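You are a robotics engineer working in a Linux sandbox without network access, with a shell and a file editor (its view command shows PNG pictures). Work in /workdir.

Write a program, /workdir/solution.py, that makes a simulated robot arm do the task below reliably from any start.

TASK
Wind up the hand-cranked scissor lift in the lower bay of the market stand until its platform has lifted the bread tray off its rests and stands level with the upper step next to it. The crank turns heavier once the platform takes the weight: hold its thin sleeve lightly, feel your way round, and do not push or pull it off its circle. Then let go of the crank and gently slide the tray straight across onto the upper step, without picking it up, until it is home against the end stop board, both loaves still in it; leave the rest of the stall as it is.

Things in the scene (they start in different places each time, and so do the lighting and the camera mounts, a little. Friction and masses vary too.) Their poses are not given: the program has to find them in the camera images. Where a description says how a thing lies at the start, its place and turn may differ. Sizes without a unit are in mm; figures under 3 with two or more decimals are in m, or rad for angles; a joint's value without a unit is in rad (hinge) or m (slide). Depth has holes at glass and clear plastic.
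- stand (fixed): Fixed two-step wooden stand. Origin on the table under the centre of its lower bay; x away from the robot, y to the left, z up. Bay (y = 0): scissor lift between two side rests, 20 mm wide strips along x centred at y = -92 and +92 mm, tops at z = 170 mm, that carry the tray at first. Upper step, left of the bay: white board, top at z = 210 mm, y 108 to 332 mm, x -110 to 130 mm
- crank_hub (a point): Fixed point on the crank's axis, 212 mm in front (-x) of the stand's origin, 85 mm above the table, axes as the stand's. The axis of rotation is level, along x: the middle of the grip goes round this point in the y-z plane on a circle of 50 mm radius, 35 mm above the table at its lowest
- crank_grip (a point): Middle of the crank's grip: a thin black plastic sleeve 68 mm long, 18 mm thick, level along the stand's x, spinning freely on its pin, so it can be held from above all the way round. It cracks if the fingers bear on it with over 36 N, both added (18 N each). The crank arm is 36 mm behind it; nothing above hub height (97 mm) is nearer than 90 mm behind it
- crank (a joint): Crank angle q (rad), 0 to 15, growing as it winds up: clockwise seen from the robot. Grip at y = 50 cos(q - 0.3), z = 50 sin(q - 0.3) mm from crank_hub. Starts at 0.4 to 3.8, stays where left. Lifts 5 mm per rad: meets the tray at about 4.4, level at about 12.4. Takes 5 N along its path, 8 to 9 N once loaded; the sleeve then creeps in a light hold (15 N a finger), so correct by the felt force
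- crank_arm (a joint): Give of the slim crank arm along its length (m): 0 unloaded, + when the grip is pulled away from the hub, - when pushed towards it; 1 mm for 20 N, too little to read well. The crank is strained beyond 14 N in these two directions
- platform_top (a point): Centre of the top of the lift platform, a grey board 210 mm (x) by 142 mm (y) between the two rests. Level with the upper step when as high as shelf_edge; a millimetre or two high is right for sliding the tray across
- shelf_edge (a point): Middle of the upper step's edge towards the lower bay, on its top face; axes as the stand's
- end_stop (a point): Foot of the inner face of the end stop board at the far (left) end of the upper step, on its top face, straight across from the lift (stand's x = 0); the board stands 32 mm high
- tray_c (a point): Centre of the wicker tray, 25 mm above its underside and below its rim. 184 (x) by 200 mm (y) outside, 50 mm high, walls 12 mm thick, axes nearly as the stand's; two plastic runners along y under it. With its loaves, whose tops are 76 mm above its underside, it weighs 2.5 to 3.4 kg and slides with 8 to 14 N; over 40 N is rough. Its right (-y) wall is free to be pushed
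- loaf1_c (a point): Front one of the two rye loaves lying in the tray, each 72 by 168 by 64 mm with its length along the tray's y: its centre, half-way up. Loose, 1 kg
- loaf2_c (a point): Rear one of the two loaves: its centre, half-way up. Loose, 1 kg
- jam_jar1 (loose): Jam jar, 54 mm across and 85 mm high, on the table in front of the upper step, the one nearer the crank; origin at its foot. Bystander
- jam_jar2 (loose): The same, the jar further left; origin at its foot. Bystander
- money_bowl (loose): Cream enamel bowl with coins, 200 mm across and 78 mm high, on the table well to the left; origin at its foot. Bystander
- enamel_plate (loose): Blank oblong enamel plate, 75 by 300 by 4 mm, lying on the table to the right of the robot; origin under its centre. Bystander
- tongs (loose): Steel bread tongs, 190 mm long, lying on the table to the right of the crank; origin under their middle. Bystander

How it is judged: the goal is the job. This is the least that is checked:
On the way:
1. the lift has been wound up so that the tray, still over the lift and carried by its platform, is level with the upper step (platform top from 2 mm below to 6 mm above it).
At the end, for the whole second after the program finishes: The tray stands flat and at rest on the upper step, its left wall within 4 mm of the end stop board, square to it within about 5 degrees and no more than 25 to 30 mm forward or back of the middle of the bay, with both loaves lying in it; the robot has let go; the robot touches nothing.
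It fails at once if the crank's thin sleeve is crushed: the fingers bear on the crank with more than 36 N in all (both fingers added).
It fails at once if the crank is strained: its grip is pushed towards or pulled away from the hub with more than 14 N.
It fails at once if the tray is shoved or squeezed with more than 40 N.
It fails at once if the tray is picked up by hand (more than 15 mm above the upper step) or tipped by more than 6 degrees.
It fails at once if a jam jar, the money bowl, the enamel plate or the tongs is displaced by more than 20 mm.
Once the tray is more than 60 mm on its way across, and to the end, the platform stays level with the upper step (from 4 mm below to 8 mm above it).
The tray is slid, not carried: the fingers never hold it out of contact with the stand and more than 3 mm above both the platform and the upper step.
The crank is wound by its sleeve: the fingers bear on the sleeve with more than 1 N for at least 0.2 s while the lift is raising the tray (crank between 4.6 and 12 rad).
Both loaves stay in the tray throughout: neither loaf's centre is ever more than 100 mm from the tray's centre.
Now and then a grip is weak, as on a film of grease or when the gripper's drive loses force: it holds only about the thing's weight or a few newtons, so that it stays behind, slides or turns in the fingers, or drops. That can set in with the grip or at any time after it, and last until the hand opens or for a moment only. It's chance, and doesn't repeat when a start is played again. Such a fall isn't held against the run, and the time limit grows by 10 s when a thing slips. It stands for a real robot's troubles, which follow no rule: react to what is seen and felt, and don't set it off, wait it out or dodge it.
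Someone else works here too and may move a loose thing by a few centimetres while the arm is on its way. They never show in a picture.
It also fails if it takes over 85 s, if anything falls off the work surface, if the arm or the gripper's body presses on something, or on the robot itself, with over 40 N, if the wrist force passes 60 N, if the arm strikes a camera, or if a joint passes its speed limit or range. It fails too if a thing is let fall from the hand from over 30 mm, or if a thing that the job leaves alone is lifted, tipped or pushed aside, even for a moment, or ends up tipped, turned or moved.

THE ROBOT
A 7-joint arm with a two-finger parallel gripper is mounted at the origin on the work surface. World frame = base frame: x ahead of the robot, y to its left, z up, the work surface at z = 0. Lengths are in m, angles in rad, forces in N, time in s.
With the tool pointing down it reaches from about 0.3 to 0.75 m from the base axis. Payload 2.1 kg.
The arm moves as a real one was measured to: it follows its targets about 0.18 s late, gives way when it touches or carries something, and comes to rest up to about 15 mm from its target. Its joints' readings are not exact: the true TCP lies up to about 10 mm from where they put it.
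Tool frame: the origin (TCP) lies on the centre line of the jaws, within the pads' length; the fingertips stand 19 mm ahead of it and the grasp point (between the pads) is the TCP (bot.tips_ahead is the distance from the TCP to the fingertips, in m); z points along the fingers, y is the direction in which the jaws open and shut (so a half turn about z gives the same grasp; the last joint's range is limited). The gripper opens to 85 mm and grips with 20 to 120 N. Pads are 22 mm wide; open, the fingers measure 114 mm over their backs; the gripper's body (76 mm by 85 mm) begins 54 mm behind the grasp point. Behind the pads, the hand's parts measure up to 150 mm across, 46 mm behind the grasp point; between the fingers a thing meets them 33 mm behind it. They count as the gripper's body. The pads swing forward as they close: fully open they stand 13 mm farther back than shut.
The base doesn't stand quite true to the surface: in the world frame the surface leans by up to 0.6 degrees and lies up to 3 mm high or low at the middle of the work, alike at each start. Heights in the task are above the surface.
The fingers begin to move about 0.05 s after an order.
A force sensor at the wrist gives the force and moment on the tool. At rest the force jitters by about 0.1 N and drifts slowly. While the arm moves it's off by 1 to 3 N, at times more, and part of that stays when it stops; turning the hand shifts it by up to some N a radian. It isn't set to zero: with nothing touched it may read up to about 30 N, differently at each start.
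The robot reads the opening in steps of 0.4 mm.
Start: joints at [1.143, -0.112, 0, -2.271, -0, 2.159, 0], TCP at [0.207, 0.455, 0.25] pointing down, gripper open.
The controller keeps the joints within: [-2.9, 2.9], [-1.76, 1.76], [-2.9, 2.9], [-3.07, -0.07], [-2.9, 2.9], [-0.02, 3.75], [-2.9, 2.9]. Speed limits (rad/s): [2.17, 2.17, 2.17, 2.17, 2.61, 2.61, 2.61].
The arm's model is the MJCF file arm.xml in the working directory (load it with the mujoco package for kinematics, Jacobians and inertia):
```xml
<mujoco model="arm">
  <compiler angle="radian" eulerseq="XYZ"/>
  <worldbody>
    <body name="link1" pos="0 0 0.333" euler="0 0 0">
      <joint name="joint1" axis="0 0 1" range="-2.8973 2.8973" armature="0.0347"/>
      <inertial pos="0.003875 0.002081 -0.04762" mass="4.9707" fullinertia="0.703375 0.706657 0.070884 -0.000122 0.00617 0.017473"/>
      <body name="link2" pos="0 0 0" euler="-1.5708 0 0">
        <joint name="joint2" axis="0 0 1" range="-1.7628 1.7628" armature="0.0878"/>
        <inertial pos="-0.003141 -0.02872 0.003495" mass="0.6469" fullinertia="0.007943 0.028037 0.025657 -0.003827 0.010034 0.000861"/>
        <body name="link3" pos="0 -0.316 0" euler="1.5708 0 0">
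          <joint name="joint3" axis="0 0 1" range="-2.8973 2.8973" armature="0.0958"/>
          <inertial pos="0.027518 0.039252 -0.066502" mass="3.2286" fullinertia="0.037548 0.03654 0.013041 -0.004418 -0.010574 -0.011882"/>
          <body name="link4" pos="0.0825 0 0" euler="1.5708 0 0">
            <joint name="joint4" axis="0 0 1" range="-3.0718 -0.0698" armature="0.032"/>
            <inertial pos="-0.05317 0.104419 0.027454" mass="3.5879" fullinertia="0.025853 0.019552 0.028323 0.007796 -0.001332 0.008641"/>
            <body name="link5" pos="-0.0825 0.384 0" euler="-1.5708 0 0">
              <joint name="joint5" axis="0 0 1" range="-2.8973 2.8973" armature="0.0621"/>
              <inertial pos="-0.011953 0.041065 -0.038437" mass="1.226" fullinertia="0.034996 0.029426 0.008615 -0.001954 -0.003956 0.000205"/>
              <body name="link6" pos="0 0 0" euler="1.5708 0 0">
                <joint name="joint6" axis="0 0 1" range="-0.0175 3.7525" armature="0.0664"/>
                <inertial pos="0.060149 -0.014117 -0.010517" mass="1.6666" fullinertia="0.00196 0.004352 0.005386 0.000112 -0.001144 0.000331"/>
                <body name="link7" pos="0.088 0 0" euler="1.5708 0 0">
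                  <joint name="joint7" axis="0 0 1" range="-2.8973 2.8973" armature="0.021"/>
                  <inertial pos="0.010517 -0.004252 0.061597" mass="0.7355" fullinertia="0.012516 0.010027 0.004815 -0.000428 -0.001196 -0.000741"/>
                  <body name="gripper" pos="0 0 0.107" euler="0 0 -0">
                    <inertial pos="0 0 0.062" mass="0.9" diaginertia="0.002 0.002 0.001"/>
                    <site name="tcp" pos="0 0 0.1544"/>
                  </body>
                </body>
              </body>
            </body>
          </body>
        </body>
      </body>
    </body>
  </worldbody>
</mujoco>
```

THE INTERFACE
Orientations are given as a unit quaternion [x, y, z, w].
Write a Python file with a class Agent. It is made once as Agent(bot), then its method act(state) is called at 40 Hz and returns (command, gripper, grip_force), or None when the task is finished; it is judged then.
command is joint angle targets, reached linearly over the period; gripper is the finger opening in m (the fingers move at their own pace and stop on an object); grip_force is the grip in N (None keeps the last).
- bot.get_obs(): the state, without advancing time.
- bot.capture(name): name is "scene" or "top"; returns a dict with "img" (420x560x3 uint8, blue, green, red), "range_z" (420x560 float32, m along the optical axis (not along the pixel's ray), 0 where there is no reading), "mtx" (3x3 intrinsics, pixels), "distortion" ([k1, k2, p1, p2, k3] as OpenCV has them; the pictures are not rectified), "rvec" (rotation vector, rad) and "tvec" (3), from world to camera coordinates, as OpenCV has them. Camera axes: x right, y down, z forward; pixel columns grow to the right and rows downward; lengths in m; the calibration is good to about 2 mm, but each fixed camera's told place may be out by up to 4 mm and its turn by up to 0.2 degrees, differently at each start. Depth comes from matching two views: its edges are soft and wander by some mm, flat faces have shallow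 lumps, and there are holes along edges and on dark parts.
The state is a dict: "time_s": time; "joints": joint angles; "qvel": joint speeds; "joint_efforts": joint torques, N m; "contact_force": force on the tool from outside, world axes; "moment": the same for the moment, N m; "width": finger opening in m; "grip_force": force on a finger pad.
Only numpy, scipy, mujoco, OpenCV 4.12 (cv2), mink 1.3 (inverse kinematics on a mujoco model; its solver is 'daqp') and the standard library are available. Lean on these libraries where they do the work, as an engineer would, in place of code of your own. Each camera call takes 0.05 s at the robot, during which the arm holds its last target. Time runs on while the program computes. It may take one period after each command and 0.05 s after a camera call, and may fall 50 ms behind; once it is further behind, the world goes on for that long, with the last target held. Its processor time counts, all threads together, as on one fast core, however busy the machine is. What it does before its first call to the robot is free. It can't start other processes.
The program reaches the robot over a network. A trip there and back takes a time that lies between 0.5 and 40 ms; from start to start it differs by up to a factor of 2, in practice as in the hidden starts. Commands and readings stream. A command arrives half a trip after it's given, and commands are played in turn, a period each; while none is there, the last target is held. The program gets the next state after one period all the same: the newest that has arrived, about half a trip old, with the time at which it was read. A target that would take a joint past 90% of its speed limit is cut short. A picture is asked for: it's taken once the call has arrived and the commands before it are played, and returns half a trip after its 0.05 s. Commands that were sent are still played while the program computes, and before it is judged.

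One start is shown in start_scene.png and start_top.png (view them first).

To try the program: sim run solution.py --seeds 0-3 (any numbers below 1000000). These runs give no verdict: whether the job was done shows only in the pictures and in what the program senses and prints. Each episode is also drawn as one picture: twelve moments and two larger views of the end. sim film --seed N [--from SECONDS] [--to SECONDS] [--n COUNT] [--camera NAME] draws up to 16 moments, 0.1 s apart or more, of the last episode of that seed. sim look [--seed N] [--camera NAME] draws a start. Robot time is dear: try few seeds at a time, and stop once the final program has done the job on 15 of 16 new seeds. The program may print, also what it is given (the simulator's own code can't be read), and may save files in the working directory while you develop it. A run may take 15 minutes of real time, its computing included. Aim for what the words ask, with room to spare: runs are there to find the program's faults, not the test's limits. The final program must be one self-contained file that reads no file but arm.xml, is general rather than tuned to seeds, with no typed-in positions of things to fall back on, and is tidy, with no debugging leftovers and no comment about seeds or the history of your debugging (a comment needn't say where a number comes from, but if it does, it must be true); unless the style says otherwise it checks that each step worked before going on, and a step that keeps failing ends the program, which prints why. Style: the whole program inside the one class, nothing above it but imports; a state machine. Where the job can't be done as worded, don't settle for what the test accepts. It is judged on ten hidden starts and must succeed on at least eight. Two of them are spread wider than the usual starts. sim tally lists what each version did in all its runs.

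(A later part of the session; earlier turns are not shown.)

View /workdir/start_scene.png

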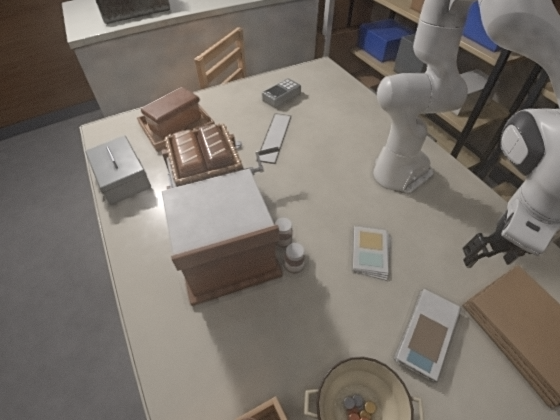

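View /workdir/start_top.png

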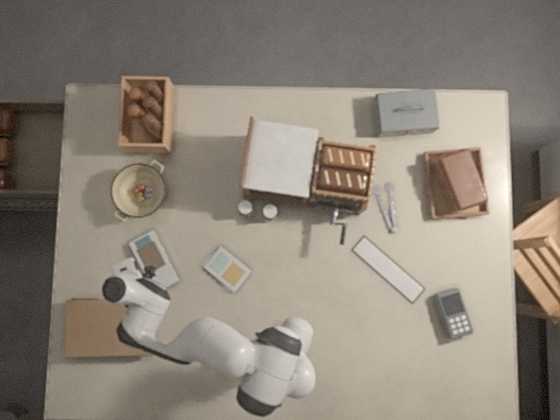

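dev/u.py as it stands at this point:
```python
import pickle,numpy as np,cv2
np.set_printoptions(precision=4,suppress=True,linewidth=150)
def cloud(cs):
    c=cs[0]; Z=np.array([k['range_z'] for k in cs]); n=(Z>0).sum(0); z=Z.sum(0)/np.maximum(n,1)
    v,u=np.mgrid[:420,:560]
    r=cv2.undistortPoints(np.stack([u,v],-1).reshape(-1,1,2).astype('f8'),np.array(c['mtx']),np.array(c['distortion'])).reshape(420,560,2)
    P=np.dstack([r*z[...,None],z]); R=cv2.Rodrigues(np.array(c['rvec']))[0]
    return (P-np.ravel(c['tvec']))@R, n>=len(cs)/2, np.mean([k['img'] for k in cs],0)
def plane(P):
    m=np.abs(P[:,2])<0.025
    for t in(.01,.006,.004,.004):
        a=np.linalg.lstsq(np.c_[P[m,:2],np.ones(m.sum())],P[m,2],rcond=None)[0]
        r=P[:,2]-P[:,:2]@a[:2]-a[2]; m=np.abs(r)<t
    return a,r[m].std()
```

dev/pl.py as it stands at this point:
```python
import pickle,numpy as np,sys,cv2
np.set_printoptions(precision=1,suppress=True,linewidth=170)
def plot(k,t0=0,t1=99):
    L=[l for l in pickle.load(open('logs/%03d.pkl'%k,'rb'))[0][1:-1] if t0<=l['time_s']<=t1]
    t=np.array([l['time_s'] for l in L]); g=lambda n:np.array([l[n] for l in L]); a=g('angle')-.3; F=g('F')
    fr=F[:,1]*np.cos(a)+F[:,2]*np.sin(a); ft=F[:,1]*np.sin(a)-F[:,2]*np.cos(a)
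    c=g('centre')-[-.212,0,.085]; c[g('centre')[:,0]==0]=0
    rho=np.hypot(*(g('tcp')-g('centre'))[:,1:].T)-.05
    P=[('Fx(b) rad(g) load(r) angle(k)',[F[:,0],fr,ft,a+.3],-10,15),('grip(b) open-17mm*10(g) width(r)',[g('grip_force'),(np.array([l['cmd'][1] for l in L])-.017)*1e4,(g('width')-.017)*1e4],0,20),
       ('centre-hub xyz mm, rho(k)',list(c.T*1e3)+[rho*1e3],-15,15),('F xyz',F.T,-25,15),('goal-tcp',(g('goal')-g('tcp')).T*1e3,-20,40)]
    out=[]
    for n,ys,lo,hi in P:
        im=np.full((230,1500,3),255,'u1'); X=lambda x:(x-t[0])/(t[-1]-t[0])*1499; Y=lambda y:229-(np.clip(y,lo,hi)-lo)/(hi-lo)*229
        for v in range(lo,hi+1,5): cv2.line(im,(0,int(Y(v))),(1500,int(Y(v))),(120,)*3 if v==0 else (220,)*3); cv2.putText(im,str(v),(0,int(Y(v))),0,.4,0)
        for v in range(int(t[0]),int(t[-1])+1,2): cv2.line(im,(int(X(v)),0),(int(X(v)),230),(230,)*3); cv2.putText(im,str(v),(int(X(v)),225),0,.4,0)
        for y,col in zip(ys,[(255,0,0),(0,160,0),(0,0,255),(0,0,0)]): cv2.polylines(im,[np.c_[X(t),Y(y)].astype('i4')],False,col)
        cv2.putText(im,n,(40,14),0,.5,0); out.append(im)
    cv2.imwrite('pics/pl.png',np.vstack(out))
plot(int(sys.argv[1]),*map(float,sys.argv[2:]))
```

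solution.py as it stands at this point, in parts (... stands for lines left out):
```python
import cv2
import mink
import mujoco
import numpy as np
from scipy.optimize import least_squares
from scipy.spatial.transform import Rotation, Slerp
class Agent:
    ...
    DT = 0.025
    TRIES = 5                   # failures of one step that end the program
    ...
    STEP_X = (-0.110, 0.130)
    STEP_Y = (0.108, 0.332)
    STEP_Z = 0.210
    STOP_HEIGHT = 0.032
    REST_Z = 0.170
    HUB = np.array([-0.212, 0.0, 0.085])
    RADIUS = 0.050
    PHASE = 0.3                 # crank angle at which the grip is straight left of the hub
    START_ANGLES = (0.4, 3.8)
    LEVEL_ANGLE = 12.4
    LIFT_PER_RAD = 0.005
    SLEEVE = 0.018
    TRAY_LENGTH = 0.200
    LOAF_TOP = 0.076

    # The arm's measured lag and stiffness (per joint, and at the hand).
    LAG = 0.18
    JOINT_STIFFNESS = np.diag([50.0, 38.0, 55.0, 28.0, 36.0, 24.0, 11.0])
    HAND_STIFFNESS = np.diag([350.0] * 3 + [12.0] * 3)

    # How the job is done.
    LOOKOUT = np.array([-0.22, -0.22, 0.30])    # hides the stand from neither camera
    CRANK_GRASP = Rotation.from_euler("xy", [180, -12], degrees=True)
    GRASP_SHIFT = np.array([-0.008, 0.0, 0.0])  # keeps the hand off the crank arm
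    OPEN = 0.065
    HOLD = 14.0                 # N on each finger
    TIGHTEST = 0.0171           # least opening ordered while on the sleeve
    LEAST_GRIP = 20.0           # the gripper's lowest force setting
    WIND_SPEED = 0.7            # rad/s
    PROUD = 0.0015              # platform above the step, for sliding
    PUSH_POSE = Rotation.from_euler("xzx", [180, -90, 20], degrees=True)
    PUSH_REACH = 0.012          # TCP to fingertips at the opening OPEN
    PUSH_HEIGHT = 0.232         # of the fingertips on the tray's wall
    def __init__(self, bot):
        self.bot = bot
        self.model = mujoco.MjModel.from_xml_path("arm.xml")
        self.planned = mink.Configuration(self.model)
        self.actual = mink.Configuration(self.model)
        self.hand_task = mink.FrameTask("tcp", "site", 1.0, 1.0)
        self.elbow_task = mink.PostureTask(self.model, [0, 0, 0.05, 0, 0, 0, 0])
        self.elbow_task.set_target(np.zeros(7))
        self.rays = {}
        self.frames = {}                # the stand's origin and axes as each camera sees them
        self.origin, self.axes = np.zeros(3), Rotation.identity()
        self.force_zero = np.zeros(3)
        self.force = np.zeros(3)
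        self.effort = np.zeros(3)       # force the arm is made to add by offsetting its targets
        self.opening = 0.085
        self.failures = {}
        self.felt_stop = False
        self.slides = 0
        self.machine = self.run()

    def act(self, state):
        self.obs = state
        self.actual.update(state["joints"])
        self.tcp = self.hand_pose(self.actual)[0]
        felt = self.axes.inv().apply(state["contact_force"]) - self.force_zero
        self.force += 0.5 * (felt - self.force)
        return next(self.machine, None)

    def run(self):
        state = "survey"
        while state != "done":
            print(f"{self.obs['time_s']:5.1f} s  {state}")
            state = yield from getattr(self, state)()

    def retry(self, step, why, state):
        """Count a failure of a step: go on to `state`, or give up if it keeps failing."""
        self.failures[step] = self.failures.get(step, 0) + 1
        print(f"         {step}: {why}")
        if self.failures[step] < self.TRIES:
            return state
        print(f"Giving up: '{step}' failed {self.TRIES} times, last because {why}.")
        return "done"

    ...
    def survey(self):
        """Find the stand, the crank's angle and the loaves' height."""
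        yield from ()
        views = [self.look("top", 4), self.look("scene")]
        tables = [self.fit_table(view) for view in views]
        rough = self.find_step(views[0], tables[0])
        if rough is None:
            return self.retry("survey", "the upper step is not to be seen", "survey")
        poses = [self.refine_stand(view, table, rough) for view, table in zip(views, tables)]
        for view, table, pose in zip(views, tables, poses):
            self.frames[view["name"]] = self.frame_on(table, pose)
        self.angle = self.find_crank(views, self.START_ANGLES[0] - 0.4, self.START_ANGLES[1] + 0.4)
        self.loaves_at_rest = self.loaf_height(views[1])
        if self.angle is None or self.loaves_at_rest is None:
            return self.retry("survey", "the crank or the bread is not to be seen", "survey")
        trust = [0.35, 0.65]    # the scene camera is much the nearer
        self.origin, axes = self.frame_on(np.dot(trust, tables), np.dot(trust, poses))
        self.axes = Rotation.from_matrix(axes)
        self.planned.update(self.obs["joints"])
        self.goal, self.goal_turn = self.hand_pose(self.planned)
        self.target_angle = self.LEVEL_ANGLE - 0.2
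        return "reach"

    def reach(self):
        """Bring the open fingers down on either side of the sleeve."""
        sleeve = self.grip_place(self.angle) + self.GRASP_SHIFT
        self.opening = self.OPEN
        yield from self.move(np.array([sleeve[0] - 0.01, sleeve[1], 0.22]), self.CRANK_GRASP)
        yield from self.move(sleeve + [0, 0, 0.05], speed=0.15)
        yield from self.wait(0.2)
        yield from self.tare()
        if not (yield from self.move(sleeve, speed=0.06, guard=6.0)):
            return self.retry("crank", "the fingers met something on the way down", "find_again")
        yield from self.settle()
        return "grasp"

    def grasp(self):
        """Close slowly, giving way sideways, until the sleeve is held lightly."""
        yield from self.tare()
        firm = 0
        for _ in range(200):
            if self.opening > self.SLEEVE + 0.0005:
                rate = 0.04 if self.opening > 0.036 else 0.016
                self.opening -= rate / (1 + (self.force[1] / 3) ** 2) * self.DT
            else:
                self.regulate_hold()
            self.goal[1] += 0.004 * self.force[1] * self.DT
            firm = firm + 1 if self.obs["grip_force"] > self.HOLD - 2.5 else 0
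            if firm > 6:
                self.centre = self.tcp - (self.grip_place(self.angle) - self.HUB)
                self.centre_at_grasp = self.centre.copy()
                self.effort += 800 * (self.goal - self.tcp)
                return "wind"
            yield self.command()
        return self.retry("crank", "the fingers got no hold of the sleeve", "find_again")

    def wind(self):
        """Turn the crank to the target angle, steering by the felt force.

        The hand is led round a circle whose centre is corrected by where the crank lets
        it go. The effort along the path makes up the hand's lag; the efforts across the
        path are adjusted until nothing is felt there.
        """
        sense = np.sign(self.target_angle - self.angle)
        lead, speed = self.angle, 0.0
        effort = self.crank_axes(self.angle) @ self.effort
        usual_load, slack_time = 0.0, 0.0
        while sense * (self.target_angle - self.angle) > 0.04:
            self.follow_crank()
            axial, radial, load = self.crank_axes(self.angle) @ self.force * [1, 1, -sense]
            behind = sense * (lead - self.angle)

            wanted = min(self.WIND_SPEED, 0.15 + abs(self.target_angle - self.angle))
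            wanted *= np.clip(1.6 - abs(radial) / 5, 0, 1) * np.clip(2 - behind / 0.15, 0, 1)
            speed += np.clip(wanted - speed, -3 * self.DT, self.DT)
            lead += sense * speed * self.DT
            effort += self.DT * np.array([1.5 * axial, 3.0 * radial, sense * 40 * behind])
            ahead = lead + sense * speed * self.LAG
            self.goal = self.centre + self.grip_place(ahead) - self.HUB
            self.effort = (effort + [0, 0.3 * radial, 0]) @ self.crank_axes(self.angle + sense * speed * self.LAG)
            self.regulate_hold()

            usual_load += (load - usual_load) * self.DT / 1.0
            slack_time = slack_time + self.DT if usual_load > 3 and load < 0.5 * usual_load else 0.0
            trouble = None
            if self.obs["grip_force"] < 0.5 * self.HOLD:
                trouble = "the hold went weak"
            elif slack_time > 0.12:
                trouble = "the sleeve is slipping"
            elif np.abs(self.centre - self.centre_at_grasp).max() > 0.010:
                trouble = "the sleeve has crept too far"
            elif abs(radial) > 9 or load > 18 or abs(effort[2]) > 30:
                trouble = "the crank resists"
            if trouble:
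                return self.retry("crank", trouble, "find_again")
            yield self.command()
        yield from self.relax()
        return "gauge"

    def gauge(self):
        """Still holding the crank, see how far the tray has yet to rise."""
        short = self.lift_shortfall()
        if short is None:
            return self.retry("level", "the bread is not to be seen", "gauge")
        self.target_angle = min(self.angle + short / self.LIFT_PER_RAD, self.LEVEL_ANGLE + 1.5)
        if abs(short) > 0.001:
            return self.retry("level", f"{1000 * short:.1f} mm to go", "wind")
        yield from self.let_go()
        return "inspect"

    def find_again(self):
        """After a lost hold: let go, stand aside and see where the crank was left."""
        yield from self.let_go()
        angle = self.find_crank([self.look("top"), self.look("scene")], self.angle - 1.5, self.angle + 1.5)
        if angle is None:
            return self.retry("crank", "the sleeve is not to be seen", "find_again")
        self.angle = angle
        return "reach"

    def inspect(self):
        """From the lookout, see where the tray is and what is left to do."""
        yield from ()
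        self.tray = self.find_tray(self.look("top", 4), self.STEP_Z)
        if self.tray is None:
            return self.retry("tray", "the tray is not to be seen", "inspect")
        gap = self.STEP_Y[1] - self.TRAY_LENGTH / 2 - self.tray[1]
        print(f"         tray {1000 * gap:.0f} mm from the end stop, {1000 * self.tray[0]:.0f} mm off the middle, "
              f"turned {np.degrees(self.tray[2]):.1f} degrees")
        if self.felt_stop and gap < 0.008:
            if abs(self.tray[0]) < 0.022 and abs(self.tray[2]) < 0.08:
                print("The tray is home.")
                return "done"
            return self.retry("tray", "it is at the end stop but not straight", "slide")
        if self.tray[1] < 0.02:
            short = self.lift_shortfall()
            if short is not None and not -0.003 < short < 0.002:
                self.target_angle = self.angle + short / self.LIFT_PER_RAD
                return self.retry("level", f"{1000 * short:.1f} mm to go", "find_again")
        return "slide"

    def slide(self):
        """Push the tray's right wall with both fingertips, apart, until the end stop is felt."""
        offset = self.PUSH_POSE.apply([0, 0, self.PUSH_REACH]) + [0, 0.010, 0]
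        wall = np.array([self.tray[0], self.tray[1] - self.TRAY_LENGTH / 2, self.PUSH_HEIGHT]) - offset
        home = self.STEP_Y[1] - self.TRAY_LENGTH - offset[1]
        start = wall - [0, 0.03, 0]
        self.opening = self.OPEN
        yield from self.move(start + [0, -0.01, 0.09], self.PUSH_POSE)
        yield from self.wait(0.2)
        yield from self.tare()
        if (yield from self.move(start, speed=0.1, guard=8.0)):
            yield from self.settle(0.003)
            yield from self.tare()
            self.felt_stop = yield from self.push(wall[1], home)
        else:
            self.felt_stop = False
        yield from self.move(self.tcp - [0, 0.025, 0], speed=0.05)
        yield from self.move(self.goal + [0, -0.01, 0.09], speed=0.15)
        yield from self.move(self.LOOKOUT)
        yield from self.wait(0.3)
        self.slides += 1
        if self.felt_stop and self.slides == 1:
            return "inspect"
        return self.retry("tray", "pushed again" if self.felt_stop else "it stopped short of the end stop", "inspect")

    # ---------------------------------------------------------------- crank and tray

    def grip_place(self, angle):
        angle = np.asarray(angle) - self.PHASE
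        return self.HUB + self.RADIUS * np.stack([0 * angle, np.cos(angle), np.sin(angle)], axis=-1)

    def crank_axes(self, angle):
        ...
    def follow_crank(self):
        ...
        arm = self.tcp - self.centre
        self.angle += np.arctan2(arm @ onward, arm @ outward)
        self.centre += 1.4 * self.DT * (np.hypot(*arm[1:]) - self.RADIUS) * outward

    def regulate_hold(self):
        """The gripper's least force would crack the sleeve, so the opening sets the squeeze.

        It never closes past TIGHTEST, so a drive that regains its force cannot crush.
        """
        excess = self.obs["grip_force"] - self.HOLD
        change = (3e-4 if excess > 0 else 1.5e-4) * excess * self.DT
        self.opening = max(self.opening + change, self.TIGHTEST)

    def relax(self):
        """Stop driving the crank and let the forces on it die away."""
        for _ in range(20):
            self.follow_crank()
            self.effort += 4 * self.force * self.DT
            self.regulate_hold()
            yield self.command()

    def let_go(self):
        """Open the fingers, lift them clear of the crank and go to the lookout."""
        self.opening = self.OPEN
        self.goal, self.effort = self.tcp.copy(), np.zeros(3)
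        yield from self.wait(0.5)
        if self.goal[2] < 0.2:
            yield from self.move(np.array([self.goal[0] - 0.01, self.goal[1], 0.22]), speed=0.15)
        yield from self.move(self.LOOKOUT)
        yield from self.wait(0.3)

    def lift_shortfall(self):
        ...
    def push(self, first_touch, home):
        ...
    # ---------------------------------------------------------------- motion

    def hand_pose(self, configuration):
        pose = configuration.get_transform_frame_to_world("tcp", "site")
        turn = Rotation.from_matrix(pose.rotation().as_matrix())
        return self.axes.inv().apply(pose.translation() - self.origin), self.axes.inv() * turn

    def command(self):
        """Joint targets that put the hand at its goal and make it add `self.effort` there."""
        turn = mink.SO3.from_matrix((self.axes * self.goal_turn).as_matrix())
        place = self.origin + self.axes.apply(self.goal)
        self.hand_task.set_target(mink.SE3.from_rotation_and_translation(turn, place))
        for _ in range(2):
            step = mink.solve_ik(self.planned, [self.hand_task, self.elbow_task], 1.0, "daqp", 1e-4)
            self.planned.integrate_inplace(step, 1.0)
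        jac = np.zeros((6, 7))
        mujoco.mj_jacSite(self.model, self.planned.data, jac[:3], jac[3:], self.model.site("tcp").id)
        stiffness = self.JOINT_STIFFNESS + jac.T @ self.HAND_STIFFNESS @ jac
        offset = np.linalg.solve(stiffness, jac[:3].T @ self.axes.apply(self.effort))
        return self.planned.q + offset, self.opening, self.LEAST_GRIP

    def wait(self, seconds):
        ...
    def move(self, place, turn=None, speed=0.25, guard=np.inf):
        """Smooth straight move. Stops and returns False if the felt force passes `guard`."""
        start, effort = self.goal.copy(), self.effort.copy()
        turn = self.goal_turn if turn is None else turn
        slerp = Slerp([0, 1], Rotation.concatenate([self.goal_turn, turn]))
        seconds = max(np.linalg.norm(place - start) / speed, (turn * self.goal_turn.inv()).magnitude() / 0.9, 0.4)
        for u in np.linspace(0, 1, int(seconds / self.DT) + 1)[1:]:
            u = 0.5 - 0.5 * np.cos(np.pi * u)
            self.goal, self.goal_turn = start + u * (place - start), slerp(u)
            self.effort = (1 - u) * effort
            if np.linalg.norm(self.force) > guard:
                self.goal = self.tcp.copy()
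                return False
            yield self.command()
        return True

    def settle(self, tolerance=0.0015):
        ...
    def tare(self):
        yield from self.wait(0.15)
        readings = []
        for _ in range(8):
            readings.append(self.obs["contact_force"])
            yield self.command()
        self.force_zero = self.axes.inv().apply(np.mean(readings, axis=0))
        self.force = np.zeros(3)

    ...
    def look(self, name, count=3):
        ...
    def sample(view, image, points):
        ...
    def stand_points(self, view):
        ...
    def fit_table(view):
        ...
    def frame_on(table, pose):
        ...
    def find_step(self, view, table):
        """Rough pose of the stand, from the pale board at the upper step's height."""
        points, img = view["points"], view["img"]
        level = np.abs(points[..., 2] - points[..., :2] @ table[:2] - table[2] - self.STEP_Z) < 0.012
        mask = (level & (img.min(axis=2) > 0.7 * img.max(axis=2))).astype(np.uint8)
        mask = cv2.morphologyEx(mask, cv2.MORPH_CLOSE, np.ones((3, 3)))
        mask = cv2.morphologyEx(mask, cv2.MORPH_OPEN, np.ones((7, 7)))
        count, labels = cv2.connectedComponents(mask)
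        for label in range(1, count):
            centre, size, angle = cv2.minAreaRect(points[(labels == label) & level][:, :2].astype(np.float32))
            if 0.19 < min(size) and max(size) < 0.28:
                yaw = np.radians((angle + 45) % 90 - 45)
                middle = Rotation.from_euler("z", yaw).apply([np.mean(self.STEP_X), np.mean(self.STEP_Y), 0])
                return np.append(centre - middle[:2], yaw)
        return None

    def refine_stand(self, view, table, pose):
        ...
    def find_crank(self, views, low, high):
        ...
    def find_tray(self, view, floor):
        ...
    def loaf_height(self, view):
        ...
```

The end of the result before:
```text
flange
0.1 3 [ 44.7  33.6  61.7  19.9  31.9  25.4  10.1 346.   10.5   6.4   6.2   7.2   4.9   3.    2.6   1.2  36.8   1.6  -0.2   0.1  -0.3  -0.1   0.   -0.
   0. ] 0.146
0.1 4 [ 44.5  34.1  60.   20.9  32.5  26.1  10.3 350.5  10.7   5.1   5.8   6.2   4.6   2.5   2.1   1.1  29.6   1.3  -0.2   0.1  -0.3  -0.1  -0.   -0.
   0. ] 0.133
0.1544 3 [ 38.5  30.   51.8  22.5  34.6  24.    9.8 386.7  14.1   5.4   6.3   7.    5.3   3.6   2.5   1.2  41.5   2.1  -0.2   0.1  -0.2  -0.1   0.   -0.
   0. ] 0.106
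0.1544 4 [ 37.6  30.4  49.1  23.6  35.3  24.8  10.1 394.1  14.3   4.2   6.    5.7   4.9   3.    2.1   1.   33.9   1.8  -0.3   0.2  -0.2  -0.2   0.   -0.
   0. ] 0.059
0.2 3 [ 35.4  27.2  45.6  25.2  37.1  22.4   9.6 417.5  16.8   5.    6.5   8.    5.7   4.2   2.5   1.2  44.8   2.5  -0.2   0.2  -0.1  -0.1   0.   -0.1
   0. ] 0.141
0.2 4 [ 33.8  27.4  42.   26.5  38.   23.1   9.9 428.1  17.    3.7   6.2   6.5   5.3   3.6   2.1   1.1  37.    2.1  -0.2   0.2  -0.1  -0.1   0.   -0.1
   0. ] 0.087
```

```bash
cd /workdir; python - <<'E'
s=open('solution.py').read()
def R(a,b):
    global s
    assert s.count(a)==1,a
    s=s.replace(a,b)
R('''lag and stiffness (per joint, and at the hand).''','''lag, stiffness (per joint, and at the flange) and joint friction.''')
R('''np.diag([50.0, 38.0, 55.0, 28.0, 36.0, 24.0, 11.0])
    HAND_STIFFNESS = np.diag([350.0] * 3 + [12.0] * 3)
''','''np.diag([38.0, 30.0, 49.0, 24.0, 35.0, 25.0, 10.0])
    FLANGE_STIFFNESS = np.diag([395.0] * 3 + [14.5] * 3)
    JOINT_FRICTION = np.array([0.8, 1.15, 0.75, 1.0, 0.9, 0.57, 0.39])
    JOINT_BIAS = np.array([-0.4, -0.65, -0.15, 0.55, 0.0, 0.15, 0.0])
''')
a=s.index('    def command(self):'); b=s.index('        turn = mink.SO3')
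s=s[:a]+'''    def command(self, velocity=(0.0, 0.0, 0.0)):
        """Joint targets that put the hand at its goal and make it add `self.effort` there.

        Given the hand's velocity, they also make up for most of the joints' friction.
        """
'''+s[b:]
a=s.index('        jac = np.zeros((6, 7))'); b=s.index('    def wait(')
s=s[:a]+'''        tcp, flange = np.zeros((2, 6, 7))
        mujoco.mj_jacSite(self.model, self.actual.data, tcp[:3], tcp[3:], self.model.site("tcp").id)
        mujoco.mj_jacBody(self.model, self.actual.data, flange[:3], flange[3:], self.model.body("gripper").id)
        # The elbow's joint is nearly still, so the other six are taken to make the motion.
        twist = np.append(self.axes.apply(np.array(velocity)), np.zeros(3))
        rates = np.linalg.lstsq(tcp * [1, 1, 0.4, 1, 1, 1, 1], twist, rcond=None)[0] * [1, 1, 0.4, 1, 1, 1, 1]
        torque = tcp[:3].T @ self.axes.apply(self.effort) + self.JOINT_BIAS
        torque += 0.85 * self.JOINT_FRICTION * np.tanh(rates / 0.012)
        stiffness = self.JOINT_STIFFNESS + flange.T @ self.FLANGE_STIFFNESS @ flange
        return self.planned.q + np.linalg.solve(stiffness, torque), self.opening, self.LEAST_GRIP

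'''+s[b:]
R('''        # The elbow's joint is nearly still, so the other six are taken to make the motion.
''','')
R('''np.linalg.lstsq(tcp * [1, 1, 0.4, 1, 1, 1, 1], twist, rcond=None)[0] * [1, 1, 0.4, 1, 1, 1, 1]''','''self.JOINT_SHARE * np.linalg.lstsq(tcp * self.JOINT_SHARE, twist, rcond=None)[0]''')
R('''    JOINT_BIAS =''','''    JOINT_SHARE = np.array([1, 1, 0.3, 1, 1, 1, 1])     # the IK keeps joint 3 nearly still
    JOINT_BIAS =''')
R('''        self.tcp = self.hand_pose(self.actual)[0]
''','''        self.tcp, turn = self.hand_pose(self.actual)
        self.raw_twist = state["moment"] @ (self.axes * turn).apply([0, 0, 1])
''')
R('''        readings = []
        for _ in range(8):
            readings.append(self.obs["contact_force"])
            yield self.command()
        self.force_zero = self.axes.inv().apply(np.mean(readings, axis=0))
''','''        forces, twists = [], []
        for _ in range(8):
            forces.append(self.obs["contact_force"])
            twists.append(self.raw_twist)
            yield self.command()
        self.force_zero = self.axes.inv().apply(np.mean(forces, axis=0))
        self.twist_zero = np.mean(twists)
''')
R('''        self.opening = max(self.opening + change, self.TIGHTEST)
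''','''        self.opening = max(self.opening + change, self.TIGHTEST)
        twist = self.raw_twist - self.twist_zero
        self.goal_turn = self.goal_turn * Rotation.from_rotvec([0, 0, 0.1 * twist * self.DT])
''')
R('''so a drive that regains its force cannot crush.
''','''so a drive that regains its force cannot crush.
        The hand also turns with the sleeve, since pads held askew would pinch it.
''')
R('(3e-4 if','(4e-4 if'); R('HOLD = 14.0','HOLD = 13.5')
R('self.LEVEL_ANGLE - 0.2','self.LEVEL_ANGLE + self.PROUD / self.LIFT_PER_RAD')
R('''        usual_load, slack_time = 0.0, 0.0
''','''        expected, usual_load, slack_time = 0.0, 0.0, 0.0
''')
R('''            self.effort = (effort + [0, 0.3 * radial, 0]) @ self.crank_axes(self.angle + sense * speed * self.LAG)
''','''            expected += 0.15 * (self.CRANK_LOAD[int(ahead > self.LOADED_ANGLE)] - expected)
            directions = self.crank_axes(self.angle + sense * speed * self.LAG)
            self.effort = (effort + [0, 0.3 * radial, sense * expected]) @ directions
''')
R('''"find_again")
            yield self.command()
        yield from self.relax()''','''"find_again")
            yield self.command(sense * max(speed, 0.4) * self.RADIUS * directions[2])
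        yield from self.relax()''')
R('''    LEVEL_ANGLE = 12.4
''','''    LOADED_ANGLE = 4.4
    LEVEL_ANGLE = 12.4
    CRANK_LOAD = (5.0, 8.5)     # N along the path, free and loaded
''')
R('''        for _ in range(20):
            self.follow_crank()
            self.effort += 4 * self.force * self.DT
''','''        self.goal = self.tcp.copy()
        for _ in range(14):
            self.follow_crank()
            self.effort *= 0.7
''')
R('''        yield from self.move(self.LOOKOUT)
        yield from self.wait(0.3)
        self.slides''','''        yield from self.move(self.LOOKOUT)
        yield from self.wait(0.3)
        self.slides''')
open('solution.py','w').write(s)
E
sed -i 's/M=s.axes/tw=s.raw_twist-getattr(s,"twist_zero",0), M=s.axes/' dev/wrap.txt
sed -i "s/(g('width')-.017)\*1e4\]/10+g('tw')*20]/; s/width(r)/10+20twist(r)/" dev/pl.py
cat solution.py dev/wrap.txt > dev/w.py; sim run dev/w.py --seeds 1; python dev/pl.py 2; python dev/a3.py 2 | head -7
```

View /workdir/pics/pl.png

```text
seed 1: ran (46.96 s, 0.21 s of it while the program computed)
  peaks (forces smoothed over 0.04 s; joint_speed as a share of its limit): {'wrist_N': 16.09, 'joint_speed': 0.61}
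  printed:
      0.0 s  survey
      0.0 s  reach
      5.6 s  grasp
      9.2 s  wind
     24.4 s  gauge
     27.4 s  inspect
             tray 234 mm from the end stop, -1 mm off the middle, turned -1.0 degrees
     27.4 s  slide
     45.3 s  inspect
             tray -0 mm from the end stop, -8 mm off the middle, turned 1.4 degrees
    The tray is home.
    log 2
seed 1 drawn, picture: /workdir/pics/film_12_1.png
1 run
0 [ 0.7502 -0.7315 -0.4996] 0.16739307934983855 0.10976005757792598
1 [ 1.1998 -0.9113 -0.8401] 0.22344969306067655 0.1404753272519365
2 [0. 0. 0.] nan 0.010711245667158127
3 [ 1.1269 -1.03    0.5553] 0.1972720287623231 0.0748809272283788
4 [ 0.8339  0.0949 -0.0727] 0.04646698089933348 0.2770578778054726
5 [0.5795 0.5428 0.1987] 0.08913133783011316 0.1287493095511343
6 [ 0.4796  0.0273 -0.0272] 0.04784194669978098 0.2798111836800988
numpy/_core/_methods.py:222: RuntimeWarning: Degrees of freedom <= 0 for slice
  ret = _var(a, axis=axis, dtype=dtype, out=out, ddof=ddof,
numpy/_core/_methods.py:180: RuntimeWarning: invalid value encountered in divide
  arrmean = um.true_divide(arrmean, div, out=arrmean,
numpy/_core/_methods.py:214: RuntimeWarning: invalid value encountered in scalar divide
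  ret = ret.dtype.type(ret / rcount)
```

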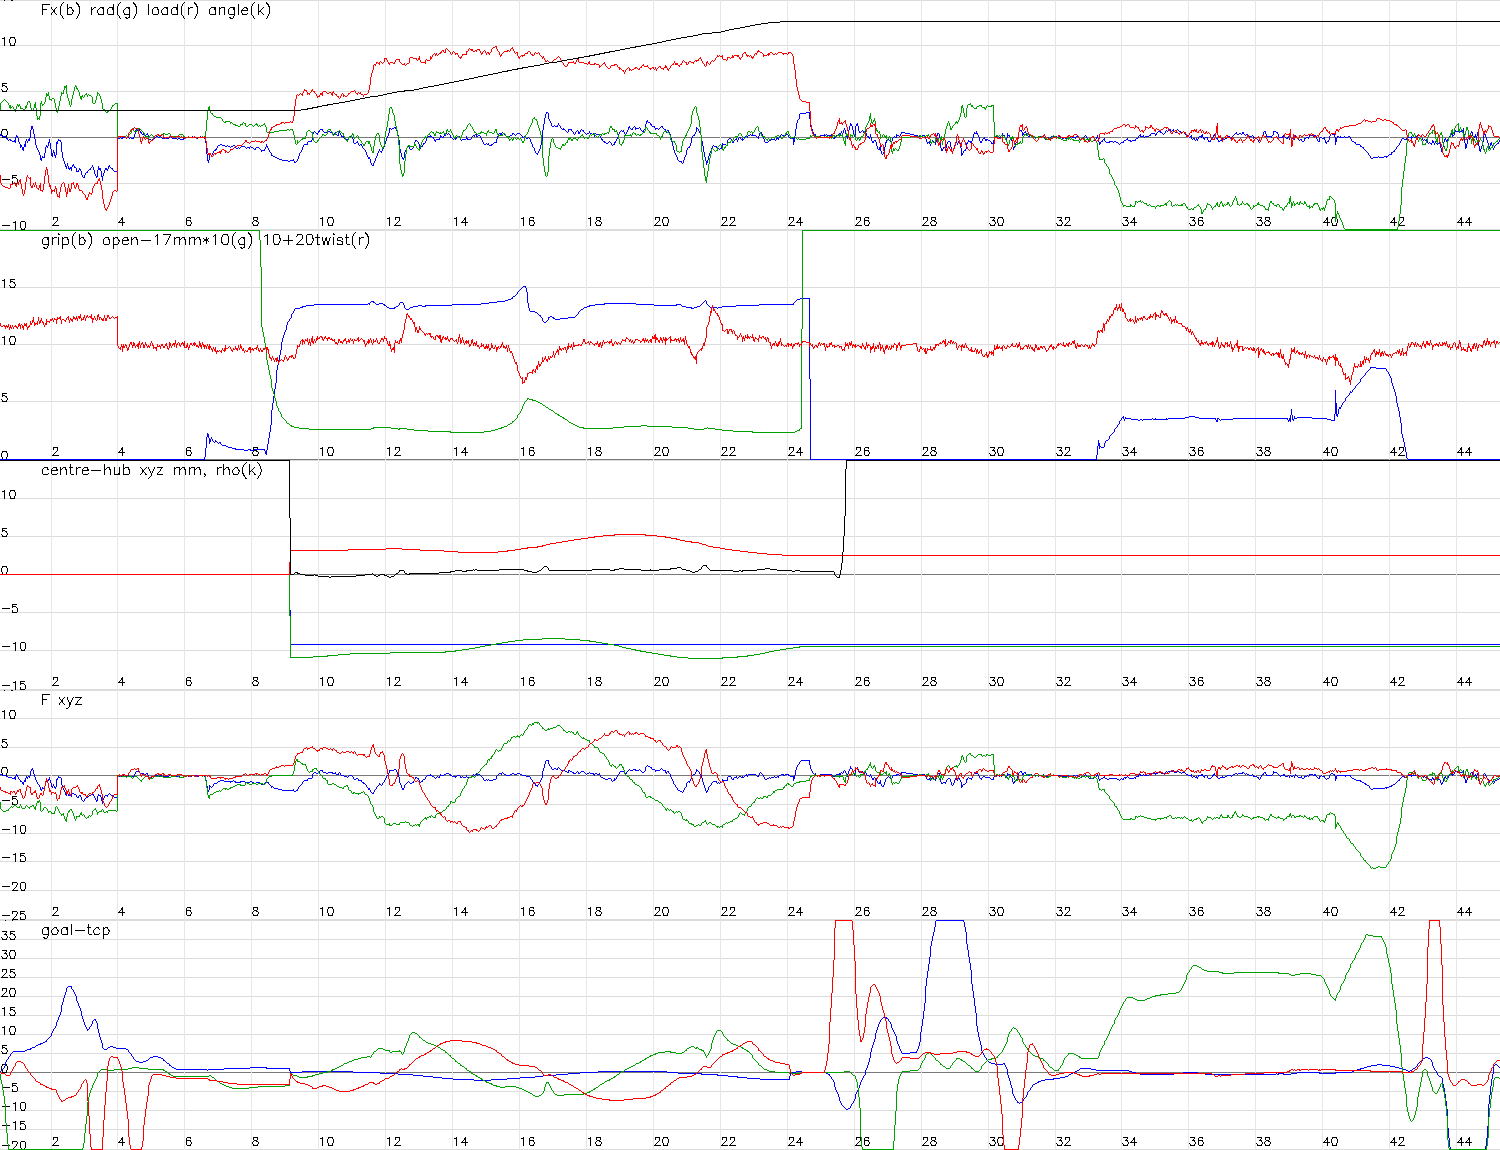

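```bash
cd /workdir; cat > dev/a4.py <<'E'
from u import *
import mujoco,sys,glob
from scipy.spatial.transform import Rotation as Ro
m=mujoco.MjModel.from_xml_path('arm.xml'); d=mujoco.MjData(m)
def fk(q):
    d.qpos[:]=q; mujoco.mj_kinematics(m,d); return d.site_xmat[0].reshape(3,3).copy()
np.set_printoptions(precision=1)
for f in sorted(glob.glob('logs/*'))[int(sys.argv[1]):]:
    L,V,fr=pickle.load(open(f,'rb')); L=L[1:-1]
    g=lambda k:np.array([l[k] for l in L]); S=g('state'); R=np.array([fk(x) for x in g('joints')]); t=g('time_s')
    w=S=='wind'; F=np.einsum('nij,ni->nj',R,g('contact_force'))[w]; M=np.einsum('nij,ni->nj',R,g('moment'))[w]
    x=np.linalg.lstsq(np.c_[F[:,1],F[:,2],np.ones(len(F)),t[w]],M[:,0],rcond=None)[0]
    a=g('angle')-.3; Fs=g('F'); rad=Fs[:,1]*np.cos(a)+Fs[:,2]*np.sin(a); ft=Fs[:,1]*np.sin(a)-Fs[:,2]*np.cos(a); h=w|(S=='grasp')|(S=='gauge')
    c=(g('centre')[w]-[-.22,0,.085])*1e3; o=np.array([l['cmd'][1] for l in L])
    s=(S=='slide'); p=s&(Fs[:,1]<-5)&(g('tcp')[:,2]<.26)
    A=(fr['scene'][1]*.65+fr['top'][1]*.35); yaw=np.array([np.degrees(np.arctan((A.T@r)[1,1]/(A.T@r)[0,1])) for r in R[p]])
    print(f,'a %.2f-%.2f lever %.1f rad %.1f load %.1f grip %.1f-%.1f open %.2f'%(a[0]+.3,a[-1]+.3,-x[0]*1e3,abs(rad[h]).max(),ft[w].max(),g('grip_force')[w].min(),g('grip_force')[h].max(),np.median(o[w])*1e3),'c',c[0],c.min(0)[1:],c.max(0)[1:],
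      *(('push %.1f %.1f yaw'%(np.median(-Fs[p,1]),-Fs[p,1].min()),np.percentile(yaw,[10,50,90]),'end',g('tcp')[p][g('tcp')[p][:,1].argmax()]*1e3) if p.any() else ()),'T %.0f'%t[-1])
E
python dev/a4.py 1; sim film --seed 1 --from 32 --to 43 --n 4 --camera scene
```

```text
logs/001.pkl a 0.50-12.79 lever 260.2 rad 8.9 load 10.3 grip 11.6-17.0 open 17.26 c [ 0.1 -0.6  0.9] [-4.8 -1.2] [-0.2  3.1] push 7.1 16.3 yaw [0.9 1.5 1.7] end [  5.6 113.7 242.9] T 64
logs/002.pkl a 2.93-12.67 lever 257.0 rad 5.0 load 9.9 grip 11.9-15.1 open 17.26 c [ -1.2 -10.8   3.1] [-11.    2.5] [-8.4  5.2] push 7.4 16.2 yaw [0.3 1.3 1.5] end [ -2.6 107.7 242.9] T 45
picture: /workdir/pics/part_0_1.png
```

```bash
cd /workdir; python - <<'E'
s=open('solution.py').read()
def R(a,b):
    global s
    assert s.count(a)==1,a
    s=s.replace(a,b)
def B(a,b,new):
    global s
    i=s.index(a); j=s.index(b,i); s=s[:i]+new+s[j:]
R('rates / 0.012','rates / 0.006')
R('''        self.felt_stop = False
        self.slides = 0
''','''        self.felt_stop = None           # whether the last push ended on the end stop
''')
R('''        self.tcp, turn = self.hand_pose(self.actual)
        self.raw_twist = state["moment"] @ (self.axes * turn).apply([0, 0, 1])''','''        self.tcp, self.turn = self.hand_pose(self.actual)
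        self.raw_twist = state["moment"] @ (self.axes * self.turn).apply([0, 0, 1])''')
R('''        state = "survey"
''','''        self.planned.update(self.obs["joints"])
        self.goal, self.goal_turn = self.hand_pose(self.planned)
        state = "survey"
''')
R('''last because {why}.")
        return "done"
''','''last because {why}.")
        return "give_up"
''')
R('''height."""
        yield from ()
''','''height."""
        yield self.command()
''')
R('''        self.axes = Rotation.from_matrix(axes)
        self.planned.update(self.obs["joints"])
''','''        self.axes = Rotation.from_matrix(axes)
''')
B('        firm = 0\n','    def wind(','''        firm = shut = 0
        for _ in range(240):
            if self.opening > self.SLEEVE + 0.0005:
                rate = 0.04 if self.opening > 0.036 else 0.016
                self.opening -= rate / (1 + (self.force[1] / 3) ** 2) * self.DT
            else:
                self.regulate_hold()
            self.goal[1] += 0.004 * self.force[1] * self.DT
            firm = firm + 1 if self.obs["grip_force"] > 0.75 * self.HOLD else 0
            shut += self.opening <= self.TIGHTEST
            if firm > 8:
                self.centre = self.tcp - (self.grip_place(self.angle) - self.HUB)
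                self.centre_at_grasp = self.centre.copy()
                self.effort += 800 * (self.goal - self.tcp)
                return "wind"
            if shut > 20:
                break
            yield self.command()
        return self.retry("crank", "the fingers got no hold of the sleeve", "find_again")

''')
B('    def inspect(self):','    def slide(','''    def inspect(self):
        """From the lookout, see where the tray is and what is left to do."""
        yield self.command()
        self.tray = self.find_tray(self.look("top", 4), self.STEP_Z)
        if self.tray is None:
            return self.retry("tray", "the tray is not to be seen", "inspect")
        gap = self.STEP_Y[1] - self.TRAY_LENGTH / 2 - self.tray[1]
        print(f"         tray {1000 * gap:.0f} mm from the end stop, {1000 * self.tray[0]:.0f} mm off the middle, "
              f"turned {np.degrees(self.tray[2]):.1f} degrees")
        if self.felt_stop and gap < 0.008 and abs(self.tray[2]) < 0.08:
            if abs(self.tray[0]) > 0.025:
                print("Giving up: the tray is at the end stop, but too far off the middle.")
                return "give_up"
            print("The tray is home.")
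            return "done"
        if self.tray[1] < 0.02:
            short = self.lift_shortfall()
            if short is not None and not -0.003 < short < 0.002:
                self.target_angle = self.angle + short / self.LIFT_PER_RAD
                return self.retry("level", f"{1000 * short:.1f} mm to go", "find_again")
        if self.felt_stop is None:
            return "slide"
        return self.retry("tray", "the push did not get it home", "slide")

''')
B('        self.slides += 1','    # -------','''        return "inspect"

    def give_up(self):
        """Leave nothing held or pressed."""
        self.opening = self.OPEN
        self.goal, self.effort = self.tcp.copy(), np.zeros(3)
        yield from self.wait(0.6)
        return "done"

''')
R('''-8, 8)
''','''-8, 8)
            skew = (self.PUSH_POSE * self.turn.inv()).as_rotvec()[2]
            self.goal_turn = Rotation.from_euler("z", 2 * skew * self.DT) * self.goal_turn
''')
open('solution.py','w').write(s)
E
sed -i "s|k=len(os.listdir('/workdir/logs'))|k=len(os.listdir('/workdir/logs'))|" dev/wrap.txt
cat > dev/reach.py <<'E'
import sys; sys.path.insert(0,'.')
from u import *
from solution import *
for x in(.57,.70):
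  for y in(-.28,.06):
    for yaw in(-.3,.3):
        a=Agent(None); q0=np.array([1.143,-.112,0,-2.271,0,2.159,0]); a.planned.update(q0); a.origin=np.array([x,y,0]); a.axes=Rotation.from_euler('z',yaw); a.goal,a.goal_turn=a.hand_pose(a.planned); Q=[];E=[]
        W=[([-.23,0,.22],a.CRANK_GRASP)]+[(a.grip_place(t)+a.GRASP_SHIFT,None) for t in np.arange(2,9,1)]+[([-.23,0,.22],None),(a.LOOKOUT,None),([0,-.15,.33],a.PUSH_POSE),([0,-.14,.243],None),([0,.12,.243],None),([0,.08,.33],None),(a.LOOKOUT,None)]
        for p,r in W:
            for c in a.move(np.array(p),r): a.actual.update(a.planned.q); Q.append(a.planned.q); E.append(np.linalg.norm(a.hand_pose(a.planned)[0]-a.goal))
        Q=np.array(Q); print(x,y,yaw,Q.min(0).round(2),Q.max(0).round(2),'v',(abs(np.diff(Q,axis=0)).max()*40).round(2),'e',round(max(E),4))
E
python dev/reach.py
cat solution.py dev/wrap.txt > dev/w.py; sim run dev/w.py --seeds 2-5 | grep -v 'drawn\|printed'; python dev/a4.py 3
```

View /workdir/pics/part_0_1.png

```text
0.57 -0.28 -0.3 [-1.08 -0.91 -0.   -2.99 -0.05  1.54 -0.85] [ 1.14  0.55  0.   -1.16  0.74  3.11  1.32] v 1.85 e 0.0
0.57 -0.28 0.3 [-0.98 -0.96 -0.   -2.99 -0.01  0.9  -1.59] [ 1.14  1.28  0.02 -0.07  0.56  2.8   0.94] v 93.31 e 0.4956
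0.57 0.06 -0.3 [-0.54 -1.02 -0.   -2.99 -1.    1.84  0.  ] [ 1.14  0.18  0.   -1.93  0.43  3.02  1.82] v 1.81 e 0.0
0.57 0.06 0.3 [-0.58 -0.77 -0.   -3.04 -0.03  1.62 -1.3 ] [ 1.14  0.36  0.   -1.47  1.2   3.13  1.26] v 2.46 e 0.0
0.7 -0.28 -0.3 [-0.93 -0.61 -0.   -2.79 -0.05  1.01 -0.59] [ 1.14  1.3   0.02 -0.07  0.37  2.99  1.59] v 65.53 e 0.2427
0.7 -0.28 0.3 [-0.85 -0.68 -0.   -2.94 -0.01  1.01 -1.3 ] [ 1.14  1.3   0.07 -0.09  0.41  2.72  0.95] v 106.11 e 0.5768
0.7 0.06 -0.3 [-0.37 -0.51 -0.   -2.6  -0.53  1.87  0.  ] [ 1.14  0.58  0.   -1.32  0.4   2.94  1.86] v 1.23 e 0.0
0.7 0.06 0.3 [-0.5  -0.45 -0.   -2.69 -0.02  0.96 -0.81] [ 1.14  1.29  0.01 -0.07  0.45  3.02  1.48] v 23.13 e 0.09
seed 2: stopped at 0.00 s: the program stopped with an error, or used up its computing time (0.0 s)
  peaks (forces smoothed over 0.04 s; joint_speed as a share of its limit): {'wrist_N': 0.0, 'joint_speed': 0.0}
    Traceback (most recent call last):
      File "/workdir/dev/w.py", line 578, in act
        s.log.append(dict(st, state=g.__name__ if g else 'end', cmd=r, tcp=s.tcp.copy(), goal=s.goal.copy(), F=s.force.copy(), eff=s.effort.copy(), angle=s.angle, tw=s.raw_twist-getattr(s,"twist_zero",0), M=s.axes.inv().apply(st['moment']),
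                                                                                                                                                          ^^^^^^^
    AttributeError: 'Agent' object has no attribute 'angle'
      0.0 s  survey
seed 3: stopped at 0.00 s: the program stopped with an error, or used up its computing time (0.0 s)
  peaks (forces smoothed over 0.04 s; joint_speed as a share of its limit): {'wrist_N': 0.0, 'joint_speed': 0.0}
    Traceback (most recent call last):
      File "/workdir/dev/w.py", line 578, in act
        s.log.append(dict(st, state=g.__name__ if g else 'end', cmd=r, tcp=s.tcp.copy(), goal=s.goal.copy(), F=s.force.copy(), eff=s.effort.copy(), angle=s.angle, tw=s.raw_twist-getattr(s,"twist_zero",0), M=s.axes.inv().apply(st['moment']),
                                                                                                                                                          ^^^^^^^
    AttributeError: 'Agent' object has no attribute 'angle'
      0.0 s  survey
seed 4: stopped at 0.00 s: the program stopped with an error, or used up its computing time (0.0 s)
  peaks (forces smoothed over 0.04 s; joint_speed as a share of its limit): {'wrist_N': 0.0, 'joint_speed': 0.0}
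    Traceback (most recent call last):
      File "/workdir/dev/w.py", line 578, in act
        s.log.append(dict(st, state=g.__name__ if g else 'end', cmd=r, tcp=s.tcp.copy(), goal=s.goal.copy(), F=s.force.copy(), eff=s.effort.copy(), angle=s.angle, tw=s.raw_twist-getattr(s,"twist_zero",0), M=s.axes.inv().apply(st['moment']),
                                                                                                                                                          ^^^^^^^
    AttributeError: 'Agent' object has no attribute 'angle'
      0.0 s  survey
seed 5: stopped at 0.00 s: the program stopped with an error, or used up its computing time (0.0 s)
  peaks (forces smoothed over 0.04 s; joint_speed as a share of its limit): {'wrist_N': 0.0, 'joint_speed': 0.0}
    Traceback (most recent call last):
      File "/workdir/dev/w.py", line 578, in act
        s.log.append(dict(st, state=g.__name__ if g else 'end', cmd=r, tcp=s.tcp.copy(), goal=s.goal.copy(), F=s.force.copy(), eff=s.effort.copy(), angle=s.angle, tw=s.raw_twist-getattr(s,"twist_zero",0), M=s.axes.inv().apply(st['moment']),
                                                                                                                                                          ^^^^^^^
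    AttributeError: 'Agent' object has no attribute 'angle'
      0.0 s  survey
4 run
```

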